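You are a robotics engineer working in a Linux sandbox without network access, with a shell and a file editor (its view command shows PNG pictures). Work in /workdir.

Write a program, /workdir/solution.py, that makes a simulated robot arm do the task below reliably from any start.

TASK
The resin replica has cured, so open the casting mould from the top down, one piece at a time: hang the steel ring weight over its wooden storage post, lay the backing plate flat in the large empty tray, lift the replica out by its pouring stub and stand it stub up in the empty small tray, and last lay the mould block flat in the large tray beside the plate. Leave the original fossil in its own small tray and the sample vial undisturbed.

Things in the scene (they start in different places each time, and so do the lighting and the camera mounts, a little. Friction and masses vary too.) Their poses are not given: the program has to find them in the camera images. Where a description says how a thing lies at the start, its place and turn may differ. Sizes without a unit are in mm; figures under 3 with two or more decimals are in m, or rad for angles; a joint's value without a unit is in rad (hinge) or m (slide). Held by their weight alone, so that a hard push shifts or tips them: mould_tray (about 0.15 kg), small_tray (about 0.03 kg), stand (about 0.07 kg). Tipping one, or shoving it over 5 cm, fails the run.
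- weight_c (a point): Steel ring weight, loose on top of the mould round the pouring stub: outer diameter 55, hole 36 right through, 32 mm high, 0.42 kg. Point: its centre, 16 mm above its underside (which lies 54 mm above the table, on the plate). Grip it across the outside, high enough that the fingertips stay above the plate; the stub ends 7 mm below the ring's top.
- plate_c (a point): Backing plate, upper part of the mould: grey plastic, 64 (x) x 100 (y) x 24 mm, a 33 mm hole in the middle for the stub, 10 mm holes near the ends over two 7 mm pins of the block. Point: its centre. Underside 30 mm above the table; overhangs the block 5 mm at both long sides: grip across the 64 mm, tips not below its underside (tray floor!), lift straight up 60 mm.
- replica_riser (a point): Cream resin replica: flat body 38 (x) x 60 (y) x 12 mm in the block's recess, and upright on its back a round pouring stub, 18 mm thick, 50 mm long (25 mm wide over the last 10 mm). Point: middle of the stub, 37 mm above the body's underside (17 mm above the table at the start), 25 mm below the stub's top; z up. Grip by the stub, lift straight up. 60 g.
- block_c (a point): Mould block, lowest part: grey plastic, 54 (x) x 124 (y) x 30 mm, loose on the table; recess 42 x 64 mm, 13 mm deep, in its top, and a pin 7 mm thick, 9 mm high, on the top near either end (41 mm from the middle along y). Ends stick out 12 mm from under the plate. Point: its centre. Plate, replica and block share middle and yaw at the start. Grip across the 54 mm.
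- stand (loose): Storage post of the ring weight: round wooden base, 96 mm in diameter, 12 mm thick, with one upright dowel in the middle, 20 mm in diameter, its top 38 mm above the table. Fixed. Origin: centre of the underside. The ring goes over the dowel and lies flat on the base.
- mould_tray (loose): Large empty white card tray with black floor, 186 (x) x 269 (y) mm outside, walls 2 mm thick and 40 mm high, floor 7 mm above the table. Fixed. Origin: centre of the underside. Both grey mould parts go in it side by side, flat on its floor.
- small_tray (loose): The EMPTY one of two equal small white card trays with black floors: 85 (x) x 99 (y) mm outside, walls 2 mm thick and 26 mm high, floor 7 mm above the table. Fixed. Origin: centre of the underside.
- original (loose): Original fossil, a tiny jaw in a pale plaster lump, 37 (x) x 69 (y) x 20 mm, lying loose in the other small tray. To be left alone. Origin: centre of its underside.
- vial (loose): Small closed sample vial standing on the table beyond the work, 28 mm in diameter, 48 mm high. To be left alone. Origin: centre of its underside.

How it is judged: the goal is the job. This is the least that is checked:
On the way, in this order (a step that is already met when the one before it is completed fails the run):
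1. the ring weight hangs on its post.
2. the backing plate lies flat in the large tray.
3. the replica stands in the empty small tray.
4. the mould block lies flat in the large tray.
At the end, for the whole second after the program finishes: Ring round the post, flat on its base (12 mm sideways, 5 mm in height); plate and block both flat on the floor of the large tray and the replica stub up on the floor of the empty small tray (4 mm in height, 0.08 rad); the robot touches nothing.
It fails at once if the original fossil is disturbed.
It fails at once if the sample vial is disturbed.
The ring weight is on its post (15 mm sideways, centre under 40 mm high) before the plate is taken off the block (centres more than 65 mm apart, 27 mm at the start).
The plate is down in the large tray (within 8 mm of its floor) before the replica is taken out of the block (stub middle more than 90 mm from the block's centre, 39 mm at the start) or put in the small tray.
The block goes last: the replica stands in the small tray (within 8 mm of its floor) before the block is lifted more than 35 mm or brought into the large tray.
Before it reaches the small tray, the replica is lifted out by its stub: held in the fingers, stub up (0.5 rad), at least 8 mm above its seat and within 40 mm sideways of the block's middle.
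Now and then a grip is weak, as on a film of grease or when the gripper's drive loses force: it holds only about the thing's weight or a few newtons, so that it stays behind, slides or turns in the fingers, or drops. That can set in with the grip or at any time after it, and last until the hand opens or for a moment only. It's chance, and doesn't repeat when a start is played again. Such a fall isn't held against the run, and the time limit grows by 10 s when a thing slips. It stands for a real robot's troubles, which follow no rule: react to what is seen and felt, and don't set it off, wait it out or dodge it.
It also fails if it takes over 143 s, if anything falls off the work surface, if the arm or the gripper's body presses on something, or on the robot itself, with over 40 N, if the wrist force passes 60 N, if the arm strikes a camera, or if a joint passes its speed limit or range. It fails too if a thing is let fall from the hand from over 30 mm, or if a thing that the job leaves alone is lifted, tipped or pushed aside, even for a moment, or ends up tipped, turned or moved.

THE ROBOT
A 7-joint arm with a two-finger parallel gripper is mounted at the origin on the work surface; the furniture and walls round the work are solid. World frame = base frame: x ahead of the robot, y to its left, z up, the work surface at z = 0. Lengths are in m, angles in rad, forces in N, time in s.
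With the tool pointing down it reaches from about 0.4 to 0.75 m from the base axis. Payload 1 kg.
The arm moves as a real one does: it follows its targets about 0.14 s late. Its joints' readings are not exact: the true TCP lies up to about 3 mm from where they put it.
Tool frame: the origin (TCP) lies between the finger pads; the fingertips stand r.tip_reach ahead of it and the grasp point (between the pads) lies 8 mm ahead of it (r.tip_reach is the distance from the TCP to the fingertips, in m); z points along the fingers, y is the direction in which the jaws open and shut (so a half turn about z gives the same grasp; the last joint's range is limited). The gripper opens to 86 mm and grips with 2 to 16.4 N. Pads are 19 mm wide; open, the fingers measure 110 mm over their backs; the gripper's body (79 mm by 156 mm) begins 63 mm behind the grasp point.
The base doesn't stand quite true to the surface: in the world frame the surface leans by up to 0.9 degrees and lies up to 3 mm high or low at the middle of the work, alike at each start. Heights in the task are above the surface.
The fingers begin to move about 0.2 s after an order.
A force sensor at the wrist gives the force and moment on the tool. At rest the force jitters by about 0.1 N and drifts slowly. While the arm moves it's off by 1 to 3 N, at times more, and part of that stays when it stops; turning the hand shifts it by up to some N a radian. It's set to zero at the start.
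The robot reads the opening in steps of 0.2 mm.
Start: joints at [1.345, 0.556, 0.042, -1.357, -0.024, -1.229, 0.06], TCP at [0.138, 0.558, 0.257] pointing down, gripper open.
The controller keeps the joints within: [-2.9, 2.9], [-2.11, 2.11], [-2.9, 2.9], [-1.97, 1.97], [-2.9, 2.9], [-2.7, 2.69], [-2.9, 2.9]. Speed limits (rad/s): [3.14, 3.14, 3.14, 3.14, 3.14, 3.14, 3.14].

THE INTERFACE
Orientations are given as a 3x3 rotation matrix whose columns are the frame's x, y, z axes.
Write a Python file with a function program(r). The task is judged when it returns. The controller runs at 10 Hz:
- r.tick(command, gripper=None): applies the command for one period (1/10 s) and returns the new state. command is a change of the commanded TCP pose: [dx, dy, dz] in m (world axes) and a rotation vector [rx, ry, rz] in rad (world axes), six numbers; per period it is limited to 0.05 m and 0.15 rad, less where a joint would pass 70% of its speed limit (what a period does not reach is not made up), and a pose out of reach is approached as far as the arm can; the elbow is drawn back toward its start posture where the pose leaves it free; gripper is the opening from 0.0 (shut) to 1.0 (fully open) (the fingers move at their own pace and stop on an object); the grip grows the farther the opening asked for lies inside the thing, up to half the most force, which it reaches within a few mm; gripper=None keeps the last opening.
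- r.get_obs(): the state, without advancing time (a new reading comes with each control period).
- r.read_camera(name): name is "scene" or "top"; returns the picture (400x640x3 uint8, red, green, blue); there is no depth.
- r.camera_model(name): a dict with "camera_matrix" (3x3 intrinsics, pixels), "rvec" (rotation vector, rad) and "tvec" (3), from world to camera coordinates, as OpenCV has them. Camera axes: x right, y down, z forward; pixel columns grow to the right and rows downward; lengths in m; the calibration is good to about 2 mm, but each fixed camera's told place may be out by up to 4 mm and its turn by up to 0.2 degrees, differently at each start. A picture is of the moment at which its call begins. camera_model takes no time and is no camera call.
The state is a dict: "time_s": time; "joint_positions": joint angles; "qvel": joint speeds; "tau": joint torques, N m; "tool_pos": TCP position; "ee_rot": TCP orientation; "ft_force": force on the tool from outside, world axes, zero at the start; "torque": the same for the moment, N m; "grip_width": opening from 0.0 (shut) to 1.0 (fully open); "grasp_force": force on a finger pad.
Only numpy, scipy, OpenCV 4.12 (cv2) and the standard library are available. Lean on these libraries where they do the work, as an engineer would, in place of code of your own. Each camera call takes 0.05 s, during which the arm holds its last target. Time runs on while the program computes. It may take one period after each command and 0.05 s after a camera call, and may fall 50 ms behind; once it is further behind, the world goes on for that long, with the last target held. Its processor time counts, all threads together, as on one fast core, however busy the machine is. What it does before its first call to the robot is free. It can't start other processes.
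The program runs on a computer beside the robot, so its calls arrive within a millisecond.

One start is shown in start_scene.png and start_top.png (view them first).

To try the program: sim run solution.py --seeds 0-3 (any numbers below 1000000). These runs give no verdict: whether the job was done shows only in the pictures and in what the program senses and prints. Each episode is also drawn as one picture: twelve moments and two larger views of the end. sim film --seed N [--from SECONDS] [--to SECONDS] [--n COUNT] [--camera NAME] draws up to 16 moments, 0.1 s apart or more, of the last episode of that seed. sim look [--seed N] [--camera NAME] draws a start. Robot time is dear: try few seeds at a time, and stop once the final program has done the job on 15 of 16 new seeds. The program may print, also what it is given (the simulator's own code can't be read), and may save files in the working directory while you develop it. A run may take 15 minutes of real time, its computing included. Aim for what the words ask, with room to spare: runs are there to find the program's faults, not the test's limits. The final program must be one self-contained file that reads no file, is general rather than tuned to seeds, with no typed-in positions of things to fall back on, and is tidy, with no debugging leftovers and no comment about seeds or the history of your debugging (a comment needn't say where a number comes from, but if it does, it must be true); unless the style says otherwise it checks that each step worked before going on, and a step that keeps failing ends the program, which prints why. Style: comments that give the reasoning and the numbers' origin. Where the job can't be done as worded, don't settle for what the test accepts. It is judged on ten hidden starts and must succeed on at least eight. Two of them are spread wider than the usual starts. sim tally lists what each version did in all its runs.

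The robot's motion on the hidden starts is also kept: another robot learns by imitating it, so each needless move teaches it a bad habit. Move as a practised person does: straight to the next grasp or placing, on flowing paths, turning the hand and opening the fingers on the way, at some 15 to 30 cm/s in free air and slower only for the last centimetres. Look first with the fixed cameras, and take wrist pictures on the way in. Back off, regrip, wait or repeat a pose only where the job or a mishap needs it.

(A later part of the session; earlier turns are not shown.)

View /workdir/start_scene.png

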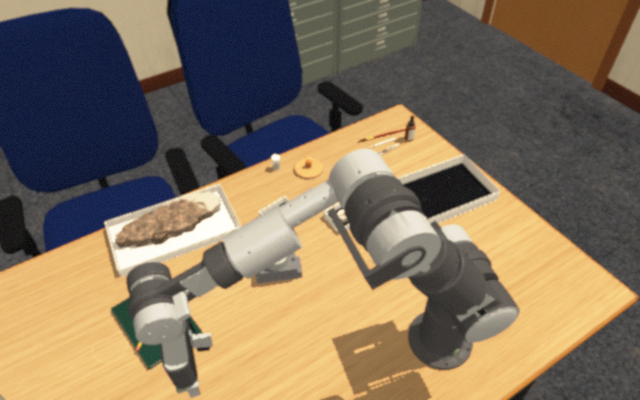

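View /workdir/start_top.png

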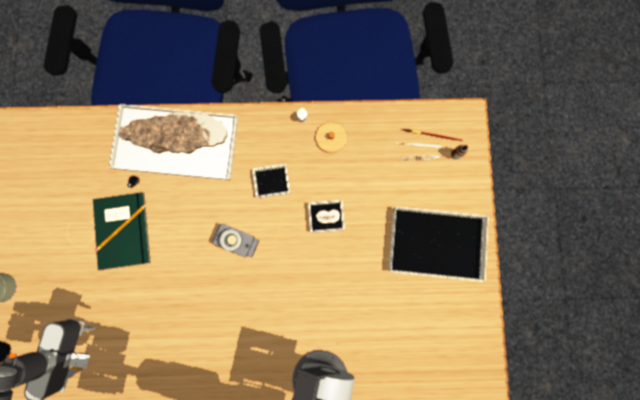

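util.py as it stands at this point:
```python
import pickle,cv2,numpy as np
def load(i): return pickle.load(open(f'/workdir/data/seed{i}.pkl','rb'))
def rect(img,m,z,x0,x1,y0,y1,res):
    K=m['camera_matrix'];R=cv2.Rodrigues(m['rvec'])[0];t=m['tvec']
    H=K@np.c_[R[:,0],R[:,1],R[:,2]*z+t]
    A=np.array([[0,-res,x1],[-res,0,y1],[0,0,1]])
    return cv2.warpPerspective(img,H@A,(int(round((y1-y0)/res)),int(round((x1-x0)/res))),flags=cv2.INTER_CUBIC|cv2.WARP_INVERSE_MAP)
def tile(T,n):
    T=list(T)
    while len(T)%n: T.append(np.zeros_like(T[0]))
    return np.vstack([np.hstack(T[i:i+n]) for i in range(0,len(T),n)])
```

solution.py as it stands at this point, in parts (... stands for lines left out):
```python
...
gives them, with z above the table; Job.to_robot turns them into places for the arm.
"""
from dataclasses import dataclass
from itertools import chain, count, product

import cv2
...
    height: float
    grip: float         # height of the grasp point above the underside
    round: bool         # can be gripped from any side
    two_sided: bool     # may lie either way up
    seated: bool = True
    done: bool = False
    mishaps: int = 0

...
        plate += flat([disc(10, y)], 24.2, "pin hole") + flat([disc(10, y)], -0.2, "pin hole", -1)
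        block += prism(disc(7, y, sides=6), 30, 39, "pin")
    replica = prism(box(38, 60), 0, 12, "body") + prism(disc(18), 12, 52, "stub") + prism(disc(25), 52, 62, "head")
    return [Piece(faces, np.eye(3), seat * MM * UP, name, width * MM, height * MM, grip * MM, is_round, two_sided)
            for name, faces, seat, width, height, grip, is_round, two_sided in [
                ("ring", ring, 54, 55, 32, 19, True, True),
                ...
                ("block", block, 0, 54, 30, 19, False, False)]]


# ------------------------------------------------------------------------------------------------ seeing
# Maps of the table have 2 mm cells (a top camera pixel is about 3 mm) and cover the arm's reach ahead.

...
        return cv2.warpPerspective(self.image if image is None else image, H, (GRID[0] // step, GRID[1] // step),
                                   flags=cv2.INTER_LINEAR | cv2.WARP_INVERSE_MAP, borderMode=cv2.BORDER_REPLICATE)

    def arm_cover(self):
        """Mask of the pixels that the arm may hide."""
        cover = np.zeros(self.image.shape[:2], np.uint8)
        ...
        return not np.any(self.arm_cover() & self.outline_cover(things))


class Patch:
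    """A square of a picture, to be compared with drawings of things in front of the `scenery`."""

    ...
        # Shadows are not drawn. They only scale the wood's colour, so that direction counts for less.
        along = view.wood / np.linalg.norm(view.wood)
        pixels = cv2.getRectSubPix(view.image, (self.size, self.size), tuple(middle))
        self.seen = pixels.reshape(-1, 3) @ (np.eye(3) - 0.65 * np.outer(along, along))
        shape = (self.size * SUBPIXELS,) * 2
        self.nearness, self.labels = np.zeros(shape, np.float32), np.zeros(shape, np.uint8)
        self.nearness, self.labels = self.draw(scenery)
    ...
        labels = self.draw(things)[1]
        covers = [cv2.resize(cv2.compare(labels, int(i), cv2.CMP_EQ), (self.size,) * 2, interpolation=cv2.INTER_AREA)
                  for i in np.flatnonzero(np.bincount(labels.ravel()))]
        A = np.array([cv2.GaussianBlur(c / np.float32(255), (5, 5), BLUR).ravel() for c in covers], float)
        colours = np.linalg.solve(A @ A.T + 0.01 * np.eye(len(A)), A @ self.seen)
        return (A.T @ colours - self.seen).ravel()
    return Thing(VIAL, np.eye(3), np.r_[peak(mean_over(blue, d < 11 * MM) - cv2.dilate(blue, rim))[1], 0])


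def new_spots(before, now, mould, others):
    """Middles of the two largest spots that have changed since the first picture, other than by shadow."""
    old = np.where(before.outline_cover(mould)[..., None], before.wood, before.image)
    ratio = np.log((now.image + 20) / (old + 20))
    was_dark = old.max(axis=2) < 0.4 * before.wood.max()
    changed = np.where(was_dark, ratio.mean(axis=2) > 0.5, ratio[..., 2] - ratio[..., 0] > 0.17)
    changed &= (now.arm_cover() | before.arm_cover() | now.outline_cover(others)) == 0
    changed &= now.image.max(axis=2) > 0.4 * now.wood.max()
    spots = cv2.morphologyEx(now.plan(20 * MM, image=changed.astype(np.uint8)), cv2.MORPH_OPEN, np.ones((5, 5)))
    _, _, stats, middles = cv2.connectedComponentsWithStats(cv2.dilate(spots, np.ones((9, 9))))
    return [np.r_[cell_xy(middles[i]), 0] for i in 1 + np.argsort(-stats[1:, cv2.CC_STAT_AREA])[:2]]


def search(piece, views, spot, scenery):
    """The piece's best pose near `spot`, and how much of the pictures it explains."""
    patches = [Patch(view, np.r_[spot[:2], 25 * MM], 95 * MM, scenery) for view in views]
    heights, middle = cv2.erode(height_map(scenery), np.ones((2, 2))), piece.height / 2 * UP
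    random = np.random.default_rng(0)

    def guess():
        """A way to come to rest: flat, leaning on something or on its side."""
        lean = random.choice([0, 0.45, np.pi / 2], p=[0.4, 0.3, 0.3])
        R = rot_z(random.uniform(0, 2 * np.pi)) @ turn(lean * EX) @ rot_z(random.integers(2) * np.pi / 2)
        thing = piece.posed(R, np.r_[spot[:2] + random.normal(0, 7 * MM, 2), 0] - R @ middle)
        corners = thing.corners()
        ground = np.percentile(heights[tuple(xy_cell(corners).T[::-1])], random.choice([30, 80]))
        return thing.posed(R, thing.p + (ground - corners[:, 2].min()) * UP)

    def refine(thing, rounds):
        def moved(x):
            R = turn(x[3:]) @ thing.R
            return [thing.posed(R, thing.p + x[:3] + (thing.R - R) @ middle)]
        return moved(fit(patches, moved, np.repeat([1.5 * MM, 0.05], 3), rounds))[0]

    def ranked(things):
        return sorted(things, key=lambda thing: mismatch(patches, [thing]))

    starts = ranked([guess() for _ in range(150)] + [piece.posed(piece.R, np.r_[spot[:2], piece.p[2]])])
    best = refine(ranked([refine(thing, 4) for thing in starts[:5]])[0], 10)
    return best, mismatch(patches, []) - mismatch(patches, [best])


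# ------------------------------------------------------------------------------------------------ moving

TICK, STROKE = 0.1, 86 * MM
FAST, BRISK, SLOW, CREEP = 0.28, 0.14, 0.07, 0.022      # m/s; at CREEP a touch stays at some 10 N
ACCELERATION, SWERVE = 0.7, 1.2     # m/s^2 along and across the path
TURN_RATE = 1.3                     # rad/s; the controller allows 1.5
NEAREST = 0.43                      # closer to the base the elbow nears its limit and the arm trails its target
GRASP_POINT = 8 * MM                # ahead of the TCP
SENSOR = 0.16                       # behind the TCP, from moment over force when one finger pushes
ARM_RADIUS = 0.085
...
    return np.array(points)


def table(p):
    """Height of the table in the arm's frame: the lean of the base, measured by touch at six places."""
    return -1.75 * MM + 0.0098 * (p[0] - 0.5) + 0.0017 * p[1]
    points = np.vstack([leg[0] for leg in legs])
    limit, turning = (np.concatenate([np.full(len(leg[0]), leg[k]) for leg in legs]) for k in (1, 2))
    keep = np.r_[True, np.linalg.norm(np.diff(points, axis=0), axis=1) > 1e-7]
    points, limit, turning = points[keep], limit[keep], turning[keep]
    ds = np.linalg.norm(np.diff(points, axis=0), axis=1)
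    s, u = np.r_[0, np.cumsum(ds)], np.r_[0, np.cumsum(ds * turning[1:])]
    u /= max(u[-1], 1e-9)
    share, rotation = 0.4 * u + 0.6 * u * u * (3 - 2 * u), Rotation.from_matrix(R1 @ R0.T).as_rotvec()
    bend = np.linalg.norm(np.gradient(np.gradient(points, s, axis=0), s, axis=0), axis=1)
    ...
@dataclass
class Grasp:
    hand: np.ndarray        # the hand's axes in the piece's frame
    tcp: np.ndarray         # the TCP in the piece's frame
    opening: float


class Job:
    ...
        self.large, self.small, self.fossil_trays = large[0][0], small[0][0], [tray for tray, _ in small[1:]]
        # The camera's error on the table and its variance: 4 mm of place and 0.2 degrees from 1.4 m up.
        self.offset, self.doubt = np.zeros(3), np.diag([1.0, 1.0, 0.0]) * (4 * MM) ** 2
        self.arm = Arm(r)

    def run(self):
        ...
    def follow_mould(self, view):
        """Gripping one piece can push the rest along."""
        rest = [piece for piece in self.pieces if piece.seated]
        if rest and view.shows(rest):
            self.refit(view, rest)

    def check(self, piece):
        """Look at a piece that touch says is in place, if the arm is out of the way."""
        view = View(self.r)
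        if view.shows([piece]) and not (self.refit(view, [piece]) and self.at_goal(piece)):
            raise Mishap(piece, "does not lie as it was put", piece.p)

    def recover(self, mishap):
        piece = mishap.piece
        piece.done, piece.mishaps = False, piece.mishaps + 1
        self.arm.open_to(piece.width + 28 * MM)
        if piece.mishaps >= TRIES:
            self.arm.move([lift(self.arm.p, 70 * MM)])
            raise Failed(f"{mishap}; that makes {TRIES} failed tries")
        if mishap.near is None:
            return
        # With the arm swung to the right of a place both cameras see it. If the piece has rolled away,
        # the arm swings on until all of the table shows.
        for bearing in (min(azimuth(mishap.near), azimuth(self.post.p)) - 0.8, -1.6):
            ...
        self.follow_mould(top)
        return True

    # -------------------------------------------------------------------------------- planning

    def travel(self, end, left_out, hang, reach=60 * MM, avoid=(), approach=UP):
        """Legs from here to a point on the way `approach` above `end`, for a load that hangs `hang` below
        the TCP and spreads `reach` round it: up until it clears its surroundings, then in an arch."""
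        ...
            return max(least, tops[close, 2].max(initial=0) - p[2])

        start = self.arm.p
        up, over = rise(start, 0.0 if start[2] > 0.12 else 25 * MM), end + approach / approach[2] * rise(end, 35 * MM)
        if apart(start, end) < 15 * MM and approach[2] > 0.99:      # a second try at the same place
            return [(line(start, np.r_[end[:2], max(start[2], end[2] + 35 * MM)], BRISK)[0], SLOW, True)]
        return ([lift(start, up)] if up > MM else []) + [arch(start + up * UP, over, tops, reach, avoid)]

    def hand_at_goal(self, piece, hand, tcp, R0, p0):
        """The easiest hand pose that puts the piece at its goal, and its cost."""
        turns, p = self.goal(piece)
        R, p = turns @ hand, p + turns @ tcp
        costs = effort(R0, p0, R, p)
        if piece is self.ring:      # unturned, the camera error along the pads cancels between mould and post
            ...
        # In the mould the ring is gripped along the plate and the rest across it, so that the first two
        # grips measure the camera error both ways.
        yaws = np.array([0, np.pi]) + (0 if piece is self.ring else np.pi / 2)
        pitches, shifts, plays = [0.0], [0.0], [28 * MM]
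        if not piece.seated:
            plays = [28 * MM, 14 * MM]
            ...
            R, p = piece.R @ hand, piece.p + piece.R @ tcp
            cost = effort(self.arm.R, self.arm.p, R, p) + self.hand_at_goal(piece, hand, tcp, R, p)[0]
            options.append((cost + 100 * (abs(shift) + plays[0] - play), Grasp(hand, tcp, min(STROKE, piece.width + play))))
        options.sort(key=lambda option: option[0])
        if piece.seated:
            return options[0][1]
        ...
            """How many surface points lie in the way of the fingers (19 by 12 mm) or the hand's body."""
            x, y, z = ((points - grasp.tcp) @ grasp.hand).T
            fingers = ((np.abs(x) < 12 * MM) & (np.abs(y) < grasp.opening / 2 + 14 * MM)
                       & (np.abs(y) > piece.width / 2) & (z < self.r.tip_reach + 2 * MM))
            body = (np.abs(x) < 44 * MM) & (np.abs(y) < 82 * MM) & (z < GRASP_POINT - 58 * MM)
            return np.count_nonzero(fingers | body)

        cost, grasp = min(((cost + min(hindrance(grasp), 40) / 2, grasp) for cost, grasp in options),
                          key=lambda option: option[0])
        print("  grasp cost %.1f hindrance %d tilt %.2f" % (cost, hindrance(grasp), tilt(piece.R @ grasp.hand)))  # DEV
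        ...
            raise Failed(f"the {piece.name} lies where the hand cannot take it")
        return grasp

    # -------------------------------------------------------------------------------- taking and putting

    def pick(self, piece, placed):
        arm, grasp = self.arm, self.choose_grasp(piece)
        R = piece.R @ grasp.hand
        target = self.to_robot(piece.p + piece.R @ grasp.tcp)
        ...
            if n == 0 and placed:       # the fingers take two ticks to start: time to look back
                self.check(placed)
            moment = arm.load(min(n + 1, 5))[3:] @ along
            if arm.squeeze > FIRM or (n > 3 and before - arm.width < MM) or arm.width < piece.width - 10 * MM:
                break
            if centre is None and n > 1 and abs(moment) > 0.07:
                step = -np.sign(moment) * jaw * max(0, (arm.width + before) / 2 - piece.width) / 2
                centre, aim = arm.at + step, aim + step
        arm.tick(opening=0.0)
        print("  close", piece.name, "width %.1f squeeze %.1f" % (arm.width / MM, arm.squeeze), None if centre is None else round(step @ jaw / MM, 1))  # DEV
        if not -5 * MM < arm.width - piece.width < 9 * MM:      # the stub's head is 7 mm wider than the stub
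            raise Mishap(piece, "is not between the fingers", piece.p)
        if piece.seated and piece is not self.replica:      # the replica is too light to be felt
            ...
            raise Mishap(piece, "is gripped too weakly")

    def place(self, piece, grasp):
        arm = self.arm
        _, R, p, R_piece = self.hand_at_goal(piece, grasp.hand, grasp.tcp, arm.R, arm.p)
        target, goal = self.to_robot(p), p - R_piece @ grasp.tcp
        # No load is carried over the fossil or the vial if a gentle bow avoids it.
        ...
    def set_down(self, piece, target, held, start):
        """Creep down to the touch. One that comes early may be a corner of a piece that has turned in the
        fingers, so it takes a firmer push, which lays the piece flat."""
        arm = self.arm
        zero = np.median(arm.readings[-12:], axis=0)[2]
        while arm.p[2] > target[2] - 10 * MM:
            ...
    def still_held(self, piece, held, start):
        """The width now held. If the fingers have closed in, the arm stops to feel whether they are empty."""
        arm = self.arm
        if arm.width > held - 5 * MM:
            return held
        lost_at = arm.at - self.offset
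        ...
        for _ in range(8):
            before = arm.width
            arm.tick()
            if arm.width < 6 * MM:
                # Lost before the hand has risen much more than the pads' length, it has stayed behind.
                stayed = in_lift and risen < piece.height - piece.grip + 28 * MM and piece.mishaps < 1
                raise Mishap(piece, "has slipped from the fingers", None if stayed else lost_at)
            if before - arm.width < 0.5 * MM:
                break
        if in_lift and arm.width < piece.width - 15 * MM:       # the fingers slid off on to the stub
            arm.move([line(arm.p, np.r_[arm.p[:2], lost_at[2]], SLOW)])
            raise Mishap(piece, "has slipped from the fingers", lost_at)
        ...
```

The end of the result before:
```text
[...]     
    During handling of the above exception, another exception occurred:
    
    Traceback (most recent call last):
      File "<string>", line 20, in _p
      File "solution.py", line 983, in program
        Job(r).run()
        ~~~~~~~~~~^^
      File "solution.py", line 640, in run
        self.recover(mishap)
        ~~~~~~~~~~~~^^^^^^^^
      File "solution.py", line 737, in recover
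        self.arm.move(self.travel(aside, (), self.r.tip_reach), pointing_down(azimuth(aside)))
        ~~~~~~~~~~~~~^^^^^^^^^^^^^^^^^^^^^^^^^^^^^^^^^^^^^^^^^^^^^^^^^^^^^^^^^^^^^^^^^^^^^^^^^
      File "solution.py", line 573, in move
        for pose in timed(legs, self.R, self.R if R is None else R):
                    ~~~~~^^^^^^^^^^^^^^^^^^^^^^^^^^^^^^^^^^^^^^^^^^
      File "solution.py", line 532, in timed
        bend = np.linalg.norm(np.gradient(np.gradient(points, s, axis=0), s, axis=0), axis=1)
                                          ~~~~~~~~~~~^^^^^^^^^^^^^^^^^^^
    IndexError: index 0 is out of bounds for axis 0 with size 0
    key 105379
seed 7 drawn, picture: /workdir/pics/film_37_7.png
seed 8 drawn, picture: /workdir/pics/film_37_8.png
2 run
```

```bash
cd /workdir; cat > pairs.py <<'E'
from util import *
import sys
T=[]
for k in sys.argv[1:]:
    L,P,m=pickle.load(open(f'data/r{k}.pkl','rb'))
    for a,b in zip(P,P[1:]):
        if b[0]=='scene':
            t=np.hstack([a[1][90:330,150:530],b[1][100:340,170:550]])[...,::-1].copy()
            cv2.putText(t,'%s %.1f'%(k,a[2]['time_s']),(5,15),0,.5,(0,0,255),2);T.append(cv2.resize(t,None,fx=1.25,fy=1.25,interpolation=cv2.INTER_CUBIC))
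cv2.imwrite('z.png',tile(T,2))
E
python3 pairs.py 99697 105379
```

View /workdir/z.png

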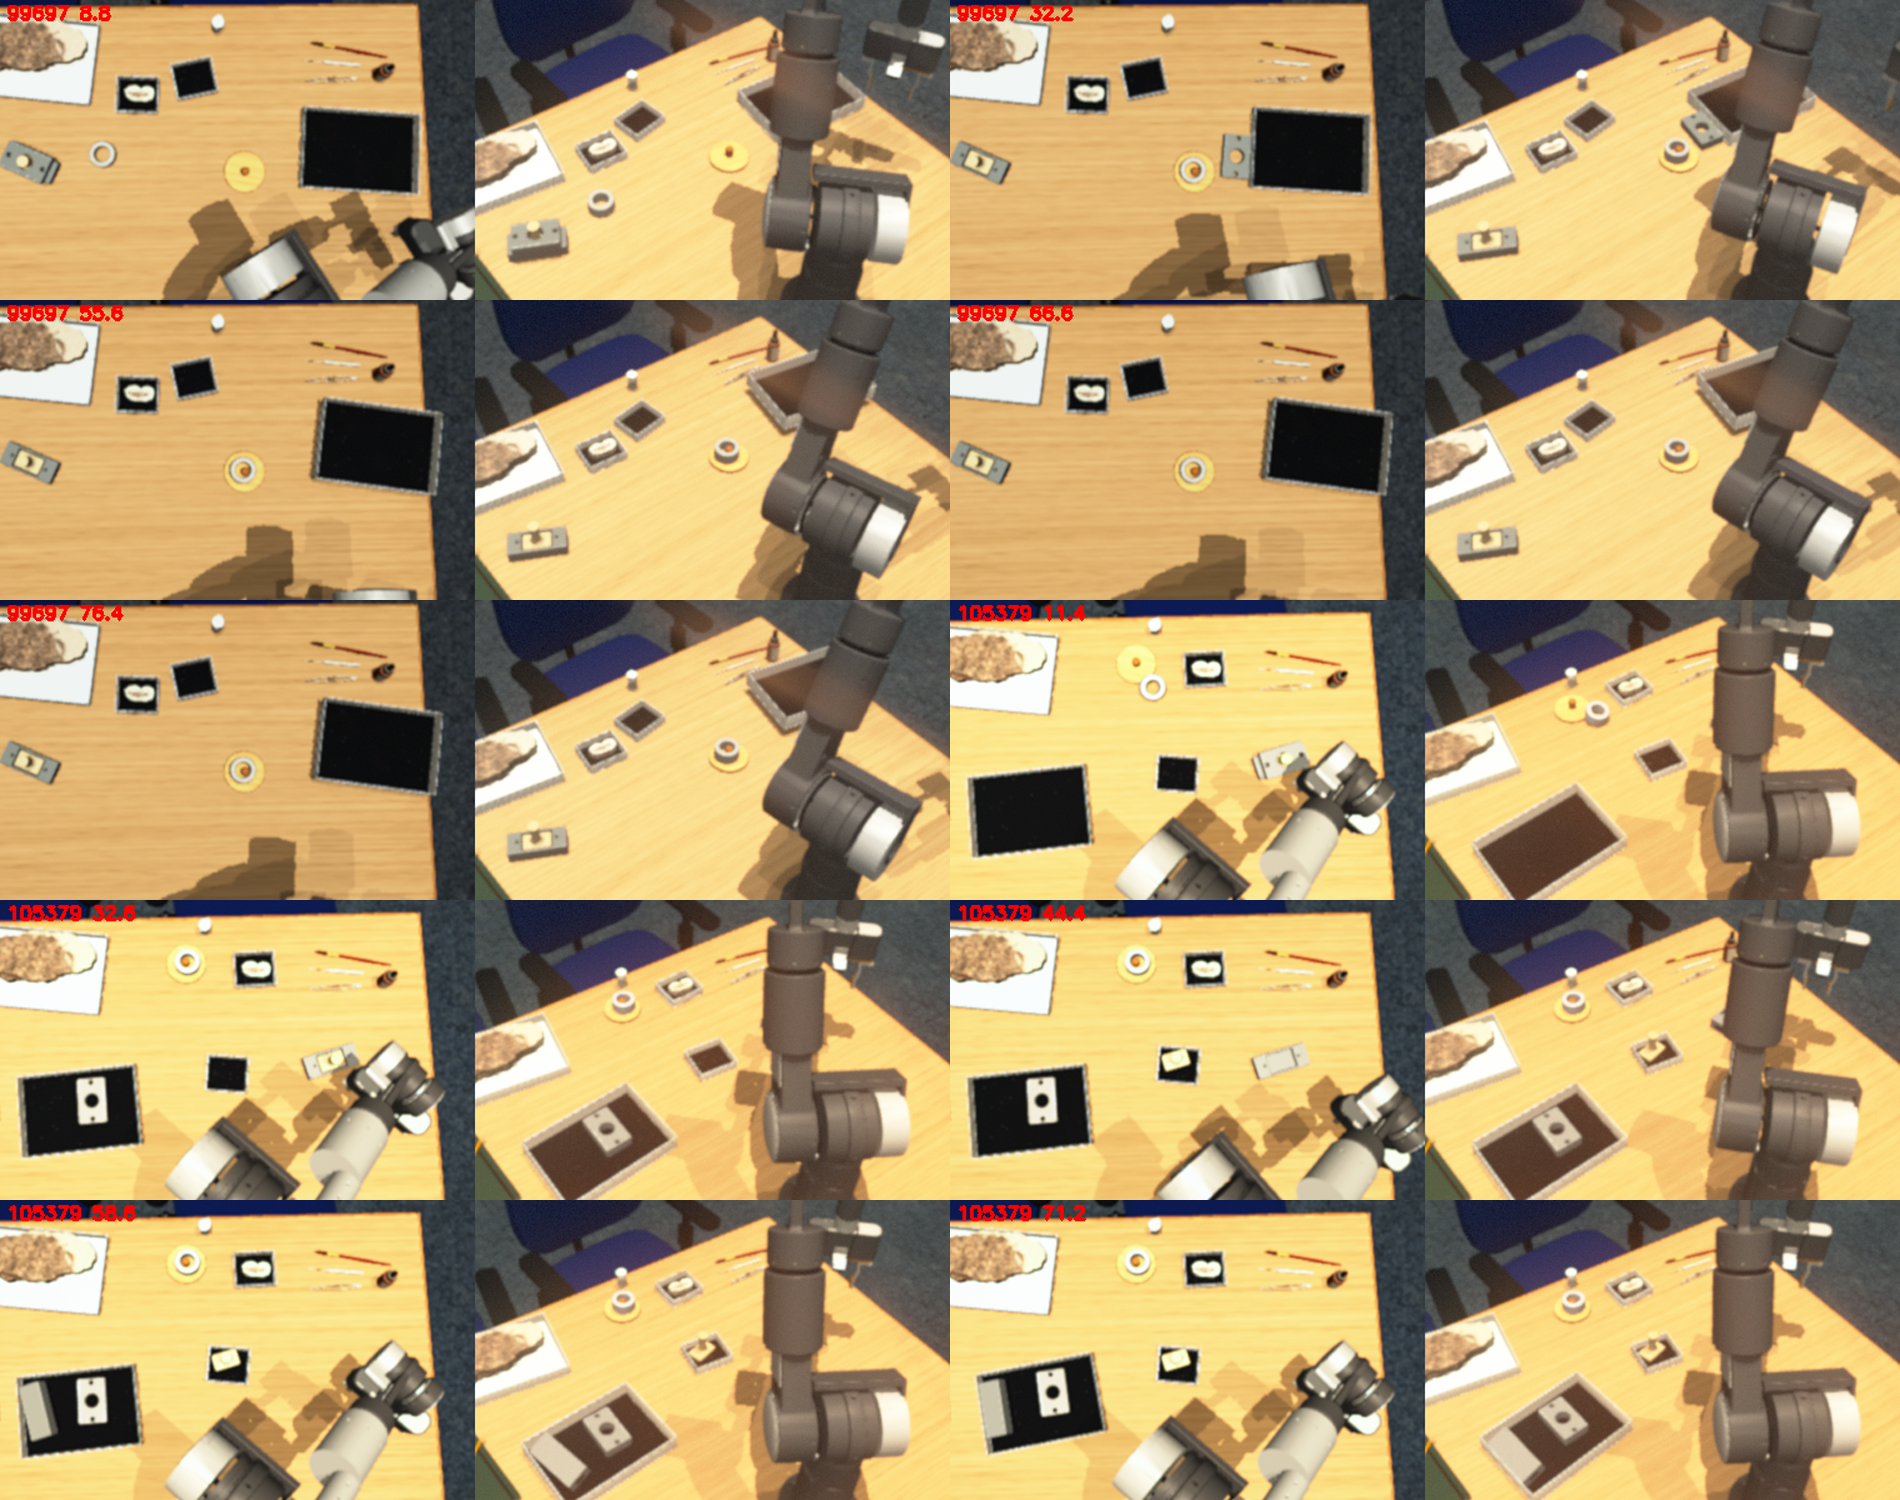

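```bash
cd /workdir; python3 - <<'E'
s=open('solution.py').read()
def rep(a,b,n=1):
    global s
    assert s.count(a)==n,(a,s.count(a)); s=s.replace(a,b)
def between(a,b,new):
    global s
    i=s.index(a); j=s.index(b,i); s=s[:i]+new+s[j:]
rep("from itertools import chain, count, product","from itertools import product")
rep('''    two_sided: bool     # may lie either way up
''','''    two_sided: bool     # may lie either way up
    rim: tuple          # width and grip height when only one long side is gripped, a finger in the middle
''')
between("    return [Piece(faces, np.eye(3), seat","# ------------------------------------------------------------------------------------------------ seeing",
'''    return [Piece(faces, np.eye(3), seat * MM * UP, name, width * MM, height * MM, grip * MM, is_round, two_sided, rim)
            for name, faces, seat, width, height, grip, is_round, two_sided, rim in [
                ("ring", ring, 54, 55, 32, 19, True, True, None),
                ("plate", plate, 30, 64, 24, 18, False, True, (17 * MM, 18 * MM)),
                ("replica", replica, 17, 18, 62, 37, True, False, None),
                ("block", block, 0, 54, 30, 19, False, False, (6 * MM, 30 * MM))]]


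''')
between("    def arm_cover(self):","class Patch:",'''    def arm_cover(self, arm=None):
        """Mask of the pixels that the arm may hide."""
        cover, arm = np.zeros(self.image.shape[:2], np.uint8), self.arm if arm is None else arm
        for pixel, depth in zip(self.project(arm), (arm @ self.R.T + self.t)[:, 2]):
            cv2.circle(cover, pixel.astype(int).tolist(), int(ARM_RADIUS * self.K[0, 0] / depth), 1, -1)
        return cover

    def outline_cover(self, things):
        cover = np.zeros(self.image.shape[:2], np.uint8)
        for thing in things:
            cv2.fillConvexPoly(cover, cv2.convexHull(np.round(self.project(thing.corners())).astype(np.int32)), 1)
        return cover

    def hidden(self, things, arm=None):
        """The share of these things that the arm may hide."""
        cover = self.outline_cover(things) > 0
        return self.arm_cover(arm)[cover].mean() if cover.any() else 1.0

    def pale(self):
        """Mask of what could be steel, plastic or resin: neither wood nor dark."""
        return (warmth(self.image) < 0.8 * warmth(self.wood)) & (self.image.max(axis=2) > 0.35 * self.wood.max())


''')
rep('''        self.seen = pixels.reshape(-1, 3) @ (np.eye(3) - 0.65 * np.outer(along, along))
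''','''        self.open = cv2.getRectSubPix(view.arm_cover(), (self.size, self.size), tuple(middle)) == 0
        self.seen = pixels[self.open] @ (np.eye(3) - 0.65 * np.outer(along, along))
''')
rep("(5, 5), BLUR).ravel() for c in covers]","(5, 5), BLUR)[self.open] for c in covers]")
between("def new_spots(","# ------------------------------------------------------------------------------------------------ moving",'''def new_spots(before, now, mould, others):
    """Middles of the largest pale spots that were not in the first picture and are none of the `others`."""
    old = before.pale() & (before.outline_cover(mould) == 0)
    known = cv2.dilate(old | now.outline_cover(others), np.ones((3, 3))) | now.arm_cover() | before.arm_cover()
    spots = now.plan(20 * MM, image=np.uint8(now.pale() & (known == 0)))
    spots = cv2.dilate(cv2.morphologyEx(spots, cv2.MORPH_OPEN, np.ones((4, 4))), np.ones((11, 11)))
    _, _, stats, middles = cv2.connectedComponentsWithStats(spots)
    return [np.r_[cell_xy(middles[i]), 0] for i in 1 + np.argsort(-stats[1:, cv2.CC_STAT_AREA])[:2]]


def search(piece, views, spot, scenery):
    """The piece's most likely pose near `spot`; None if nothing there looks like it."""
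    patches = [Patch(view, np.r_[spot[:2], 25 * MM], 95 * MM, scenery) for view in views]
    heights, middle = height_map(scenery), piece.height / 2 * UP
    corners = piece.posed(np.eye(3), -middle).corners()
    random = np.random.default_rng(0)

    def resting(R, xy, ground):
        """The piece with its middle over xy and its lowest corner at the height `ground`."""
        return piece.posed(R, np.r_[xy, ground - (corners @ R[2]).min()] - R @ middle)

    def guess():
        """A way to come to rest: flat, leaning on something, on its side or upside down."""
        lean = random.choice([0, 0.5, np.pi / 2, np.pi], p=[0.3, 0.35, 0.25, 0.1])
        R = rot_z(random.uniform(0, 2 * np.pi)) @ turn(lean * EX) @ rot_z(random.integers(2) * np.pi / 2)
        xy = spot[:2] + random.normal(0, 7 * MM, 2)
        below = heights[tuple(xy_cell(corners @ R[:2].T * random.uniform(0.3, 1) + xy).T[::-1])]
        return R, xy, np.percentile(below, random.choice([25, 75]), method="nearest")

    def refine(pose, rounds, free_height=False):
        def moved(x):
            return turn(x[:3]) @ pose[0], pose[1] + x[3:5], pose[2] + x[5:].sum()
        steps = np.repeat([0.05, 1.5 * MM], [3, 2 + free_height])
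        return moved(fit(patches, lambda x: [resting(*moved(x))], steps, rounds))

    def ranked(poses):
        return sorted(poses, key=lambda pose: mismatch(patches, [resting(*pose)]))

    starts = ranked([guess() for _ in range(160)])[:5] + [(piece.R, spot[:2], piece.corners()[:, 2].min())]
    pose = refine(ranked([refine(pose, 5) for pose in starts])[0], 8)
    if len(views) > 1:      # two views can show that it rests on something unforeseen
        raised = refine(pose, 8, free_height=True)
        pose = raised if raised[2] > pose[2] + 6 * MM else pose
    found, top = resting(*pose), views[0]
    ratio, pale = mismatch(patches, [found]) / mismatch(patches, []), top.pale()[top.outline_cover([found]) > 0].mean()
    print("  search", spot.round(3), len(views), found.p.round(4), found.R[:, 2].round(2), "ratio %.2f pale %.2f" % (ratio, pale))  # DEV
    return found if ratio < 0.85 and pale > 0.4 else None


''')
rep('''    points, limit, turning = points[keep], limit[keep], turning[keep]
''','''    points, limit, turning = points[keep], limit[keep], turning[keep]
    if len(points) < 3:
        return []
''')
rep('''def table(p):''','''LOOK_OUT, LOOK_JOINTS = np.array([0.47, 0, 0.16]), [0.48, 0, -1.86, 0, -0.8]     # the hand out of the way; joints 2 to 6


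def table(p):''')
rep('''    tcp: np.ndarray         # the TCP in the piece's frame
''','''    tcp: np.ndarray         # the TCP in the piece's frame
    width: float
''')
rep("if rest and view.shows(rest):","if rest and not view.hidden(rest):")
rep("if view.shows([piece]) and not (","if not view.hidden([piece]) and not (")
between("        # With the arm swung to the right","    # -------------------------------------------------------------------------------- planning",'''        for area in (Thing(prism(disc(260), 0, 40, ""), np.eye(3), mishap.near * [1, 1, 0]), None):
            self.stand_aside(area)
            if self.locate(piece, mishap.near):
                piece.done = self.at_goal(piece)
                return
        raise Failed(f"{mishap} and cannot be found")

    def stand_aside(self, area):
        """Swing the arm just far enough for the top camera, and if possible the other, to see the area.
        Without an area (the piece has rolled away) it swings right round and uncovers the whole table."""
        arm, bearing = self.arm, -1.6
        if area:
            top, side = self.first_view, View(self.r, "scene")

            def drawback(bearing):
                spine = arm_spine([bearing, *LOOK_JOINTS])
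                return (abs(bearing - azimuth(arm.p)) + 30 * top.hidden([area], spine) + 4 * side.hidden([area], spine)
                        + top.hidden([self.large, self.small, self.post], spine))
            bearing = min(np.linspace(-1.6, 1.3, 15), key=drawback)
        aside = rot_z(bearing) @ LOOK_OUT
        if apart(aside, arm.p) > 20 * MM:
            arm.move(self.travel(aside, (), self.r.tip_reach, drop=0.0), pointing_down(bearing))

    def locate(self, piece, near):
        """Find a stray piece in any pose. The second camera, where it sees it, helps with height and lean."""
        top, side = View(self.r), View(self.r, "scene")
        # The fall may have shoved the light trays and the post, with whatever is on them.
        for tray, size in ((self.large, LARGE_TRAY), (self.small, SMALL_TRAY)):
            for found, _ in find_trays(top, size):
                if apart(found.p, tray.p) < 50 * MM and not top.hidden([tray]):
                    tray.R, tray.p = found.R, found.p
        if not self.ring.done and not top.hidden([self.post]):
            self.post.p = self.post.p + fit_shift(top, self.post, 70 * MM, self.scenery(piece, self.post))
        for other in self.pieces:
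            if other.done and not top.hidden([other]):
                self.refit(top, [other])
        # Each camera has its own error; something that both see brings them into line.
        anchor = min([self.post, self.small, *self.fossil_trays], key=lambda thing: side.hidden([thing]))
        side.t = side.t + side.R @ fit_shift(side, anchor, 75 * MM, self.scenery(piece, anchor))
        spots = new_spots(self.first_view, top, self.closed_mould, [p for p in self.pieces if p is not piece])
        for spot in spots + [near * [1, 1, 0], piece.p]:
            there = piece.posed(piece.R, spot)
            views = [view for view in (top, side) if view.hidden([there]) < 0.3]
            found = top in views and search(piece, views, spot, self.scenery(piece))
            if found:
                break
        else:
            return False
        R, p = found.R, found.p
        if piece.two_sided and R[2, 2] < 0:
            R, p = R @ turn(np.pi * EY), p + piece.height * R[:, 2]
        piece.R, piece.p, piece.seated = R, p, False
        if R[2, 2] > np.cos(0.1):       # within the fit's error of flat
            piece.R, piece.p = rot_z(azimuth(R[:, 0])), np.r_[p[:2], piece.corners()[:, 2].min()]
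        self.follow_mould(top)
        return True

''')
rep("avoid=(), approach=UP):","avoid=(), approach=UP, drop=35 * MM):")
rep("rise(end, 35 * MM)","rise(end, drop)")
rep("end[2] + 35 * MM)], BRISK)[0], SLOW, True)]","end[2] + drop)], BRISK)[0], BRISK, True)]")
between("        pitches, shifts, plays =","        options.sort(",'''        pitches, holds = [0.0], [(0.0, piece.grip * UP, piece.width, 28 * MM)]    # cost, grasp point, width, play
        if not piece.seated:
            if piece.R[2, 2] < (-0.4 if piece.round else 0.45):
                raise Failed(f"the {piece.name} has fallen over too far to be turned back")
            holds.append((2.0, piece.grip * UP, piece.width, 16 * MM))
            if piece.round:     # start from level jaws, so that any lean becomes a pitch of the hand
                level = piece.R.T @ np.cross(piece.R[:, 2] + 1e-6 * piece.R[:, 0], UP)
                yaws = azimuth(level) + np.pi / 2 + np.arange(0, 2 * np.pi, np.pi / (1 if tilt(piece.R) > 0.6 else 8))
            else:               # hard against a wall it can still be taken by its free side
                width, grip = piece.rim
                for sign in (-1, 1):
                    holds.append((3.0, piece.grip * UP + sign * 15 * MM * EY, piece.width, 28 * MM))
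                    holds.append((5.0, grip * UP + sign * (piece.width - width) / 2 * EX, width, 36 * MM - width))
            if tilt(piece.R) > 0.1:     # a piece on its side is taken and put down with the hand leaning half way
                pitches = [0.0, -0.4, 0.4] + piece.round * [-0.65, 0.65, -0.8, 0.8, -0.95, 0.95]
        options, goal = [], self.goal(piece)
        for yaw, pitch, (cost, point, width, play) in product(yaws, pitches, holds):
            hand = pointing_down(yaw) @ turn(pitch * EY)
            tcp = point + 4 * MM * abs(pitch) * UP - GRASP_POINT * hand[:, 2]     # a leaning fingertip hangs lower
            R, p = piece.R @ hand, piece.p + piece.R @ tcp
            cost += effort(self.arm.R, self.arm.p, R, p) + self.hand_at_goal(piece, goal, hand, tcp, R, p)[0]
            options.append((cost, Grasp(hand, tcp, width, min(STROKE, width + play))))
''')
rep("def hand_at_goal(self, piece, hand,","def hand_at_goal(self, piece, goal, hand,")
rep("        turns, p = self.goal(piece)\n","        turns, p = goal\n")
rep("self.hand_at_goal(piece, grasp.hand","self.hand_at_goal(piece, self.goal(piece), grasp.hand")
rep("(np.abs(y) > piece.width / 2)","(np.abs(y) > grasp.width / 2 - 4 * MM)")
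between("        cost, grasp = min(((cost + min(h","    # -------------------------------------------------------------------------------- taking",'''        for cost, grasp in options:
            if cost < 25 and hindrance(grasp) < 4:
                print("  grasp cost %.1f hindrance %d tilt %.2f width %.0f" % (cost, hindrance(grasp), tilt(piece.R @ grasp.hand), grasp.width / MM))  # DEV
                return grasp
        raise Failed(f"the {piece.name} lies where the hand cannot take it")

''')
rep("arm.width < piece.width - 10 * MM:\n                break","arm.width < grasp.width - 10 * MM:\n                break")
rep("(arm.width + before) / 2 - piece.width) / 2","(arm.width + before) / 2 - grasp.width) / 2")
rep("if not -5 * MM < arm.width - piece.width < 9 * MM:      # the stub's head is 7 mm wider than the stub",
    "if not -3 * MM < arm.width - grasp.width < 9 * MM:      # the stub's head is 7 mm wider than the stub")
rep("if arm.width > held - 5 * MM:","if arm.width > held - 4 * MM:")
rep("if arm.width < 6 * MM:","if arm.width < min(held / 2, 6 * MM):")
rep("arm.width < piece.width - 15 * MM:","arm.width < held - 15 * MM:")
rep("self.arm.open_to(piece.width + 28 * MM)","self.arm.open_to(self.grasp.opening)")
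rep("arm, grasp = self.arm, self.choose_grasp(piece)","arm = self.arm\n        grasp = self.grasp = self.choose_grasp(piece)")
rep("self.arm = Arm(r)","self.arm, self.grasp = Arm(r), None")
open('solution.py','w').write(s)
E
cat > replay.py <<'E'
"""Offline: replay a recorded (top, scene) pair through Job.locate."""
from util import *
import solution as S, sys, time
np.set_printoptions(precision=3,suppress=True)
class F:
    tip_reach=.019
    def __init__(s,m): s.m=m; s.cur={}
    def camera_model(s,n): return s.m[n]
    def read_camera(s,n): return s.cur[n][1]
    def get_obs(s): return s.cur['top'][2]
def replay(key,names):
    L,P,m=pickle.load(open(f'data/r{key}.pkl','rb')); f=F(m); f.cur['top']=P[0]; j=S.Job(f); T=[]
    pairs=[(a,b) for a,b in zip(P,P[1:]) if a[0]=='top' and b[0]=='scene' and b[2]['time_s']-a[2]['time_s']<.12]
    for (a,b),n in zip(pairs,names):
        if n=='-': continue
        f.cur={'top':a,'scene':b}; pc=getattr(j,n)
        for q in j.pieces[:j.pieces.index(pc)]:
            if not q.done: t,p=j.goal(q); q.R,q.p,q.done,q.seated=t[0],p,True,False
        t=time.process_time(); ok=j.locate(pc,j.goal(pc)[1]); print(key,n,ok,'goal',j.at_goal(pc),'%.1fs'%(time.process_time()-t))
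        try: j.arm.p=a[2]['tool_pos'];j.arm.R=a[2]['ee_rot'];j.choose_grasp(pc)
        except Exception as e: print('  ',repr(e))
        for c in('top','scene'):
            v=S.View(f,c); u=np.round(v.project(pc.p)).astype(int)
            im=cv2.resize(cv2.getRectSubPix(v.image.astype('u1'),(75,75),tuple(map(float,u)))[...,::-1],None,fx=4,fy=4,interpolation=cv2.INTER_CUBIC)
            for o,_,_ in pc.faces[:2]+pc.faces[-18:-16]: cv2.polylines(im,[np.int32((v.project(x@pc.R.T+pc.p)-u+37.5)*4) for x in o],True,(0,0,255))
            T.append(im)
        pc.done=j.at_goal(pc)
    return T
T=[]
for a in sys.argv[1:]:
    k,*n=a.split(','); T+=replay(k,n)
cv2.imwrite('z.png',tile(T,6))
E
OPENBLAS_NUM_THREADS=1 python3 replay.py 99697,ring,plate,plate 105379,ring,plate,replica,block,block; cp data/r99697.pkl data/r1.pkl; cp data/r105379.pkl data/r2.pkl
```

View /workdir/z.png

```text
  search [0.464 0.23  0.   ] 2 [0.462 0.227 0.001] [-0.03  0.01  1.  ] ratio 0.34 pale 0.75
  refit plate+replica+block 0.5 -0.5 0.00 0.07 at 0.444 0.391 off 0.0 0.0 mould 0.444 0.391
99697 ring True goal False 3.0s
  grasp cost 0.8 hindrance 0 tilt 0.00 width 55
  refit ring 2.5 5.3 0.02 0.62 at 0.417 -0.096 off 0.0 0.0 mould 0.444 0.391
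  search [ 0.453 -0.188  0.   ] 2 [ 0.45  -0.194  0.001] [-0.    0.03  1.  ] ratio 0.25 pale 0.88
  refit replica+block 0.2 -0.1 -0.00 0.09 at 0.445 0.390 off 0.0 0.0 mould 0.444 0.391
99697 plate True goal False 3.7s
  grasp cost 6.5 hindrance 0 tilt 0.00 width 17
  refit ring 0.0 0.0 0.00 0.28 at 0.419 -0.091 off 0.0 0.0 mould 0.444 0.391
  search [ 0.489 -0.324  0.   ] 1 [ 0.487 -0.317  0.007] [ 0. -0.  1.] ratio 0.97 pale 0.13
  search [ 0.463 -0.534  0.   ] 1 [ 0.452 -0.559  0.033] [ 0.17  0.99 -0.03] ratio 0.82 pale 0.38
  search [ 0.456 -0.422  0.   ] 1 [ 0.437 -0.415  0.041] [-0.18  0.1  -0.98] ratio 1.00 pale 0.01
  search [ 0.45  -0.194 -0.   ] 2 [ 0.449 -0.182  0.051] [-0.26  0.83  0.49] ratio 0.89 pale 0.00
99697 plate False goal False 5.8s
  grasp cost 1.8 hindrance 0 tilt 0.00 width 64
  search [0.635 0.011 0.   ] 2 [0.634 0.009 0.004] [-0.16  0.02  0.99] ratio 0.49 pale 0.74
105379 ring True goal False 3.6s
  grasp cost 0.8 hindrance 0 tilt 0.17 width 55
  refit ring 0.7 -1.9 0.02 0.42 at 0.691 0.047 off 0.0 0.0 mould 0.448 -0.284
  search [0.376 0.273 0.   ] 2 [0.373 0.269 0.008] [-0.01 -0.    1.  ] ratio 0.12 pale 0.90
105379 plate True goal True 3.2s
  grasp cost 1.2 hindrance 0 tilt 0.00 width 64
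  refit ring 0.0 0.0 0.00 0.42 at 0.692 0.045 off 0.0 0.0 mould 0.448 -0.284
  refit plate -0.2 -0.6 0.01 0.04 at 0.374 0.269 off 0.0 0.0 mould 0.448 -0.284
  search [ 0.455 -0.042  0.   ] 2 [ 0.459 -0.039  0.009] [-0.   -0.06  1.  ] ratio 0.33 pale 0.95
  refit block 0.0 0.0 0.00 0.15 at 0.448 -0.284 off 0.0 0.0 mould 0.448 -0.284
105379 replica True goal True 3.1s
  grasp cost 1.0 hindrance 0 tilt 0.00 width 18
  refit ring 0.0 0.0 0.00 0.42 at 0.692 0.045 off 0.0 0.0 mould 0.448 -0.284
  refit plate -0.2 0.6 -0.01 0.04 at 0.373 0.269 off 0.0 0.0 mould 0.448 -0.284
  refit replica 0.9 -0.4 -0.00 0.27 at 0.458 -0.039 off 0.0 0.0 mould 0.448 -0.284
  search [0.354 0.395 0.   ] 2 [0.355 0.388 0.014] [-0.07  0.23  0.97] ratio 0.15 pale 0.90
105379 block True goal False 3.9s
  grasp cost 6.8 hindrance 0 tilt 0.25 width 6
  refit ring 0.0 0.0 0.00 0.42 at 0.692 0.045 off 0.0 0.0 mould 0.448 -0.284
  refit plate 8.4 -11.0 -0.04 0.63 at 0.373 0.269 off 0.0 0.0 mould 0.448 -0.284
  refit replica -0.0 0.0 -0.00 0.27 at 0.459 -0.039 off 0.0 0.0 mould 0.448 -0.284
  search [0.383 0.217 0.   ] 2 [0.379 0.242 0.017] [0.1  0.11 0.99] ratio 0.61 pale 0.73
105379 block True goal False 3.5s
   Mishap('the plate leaves no room for the block')
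```

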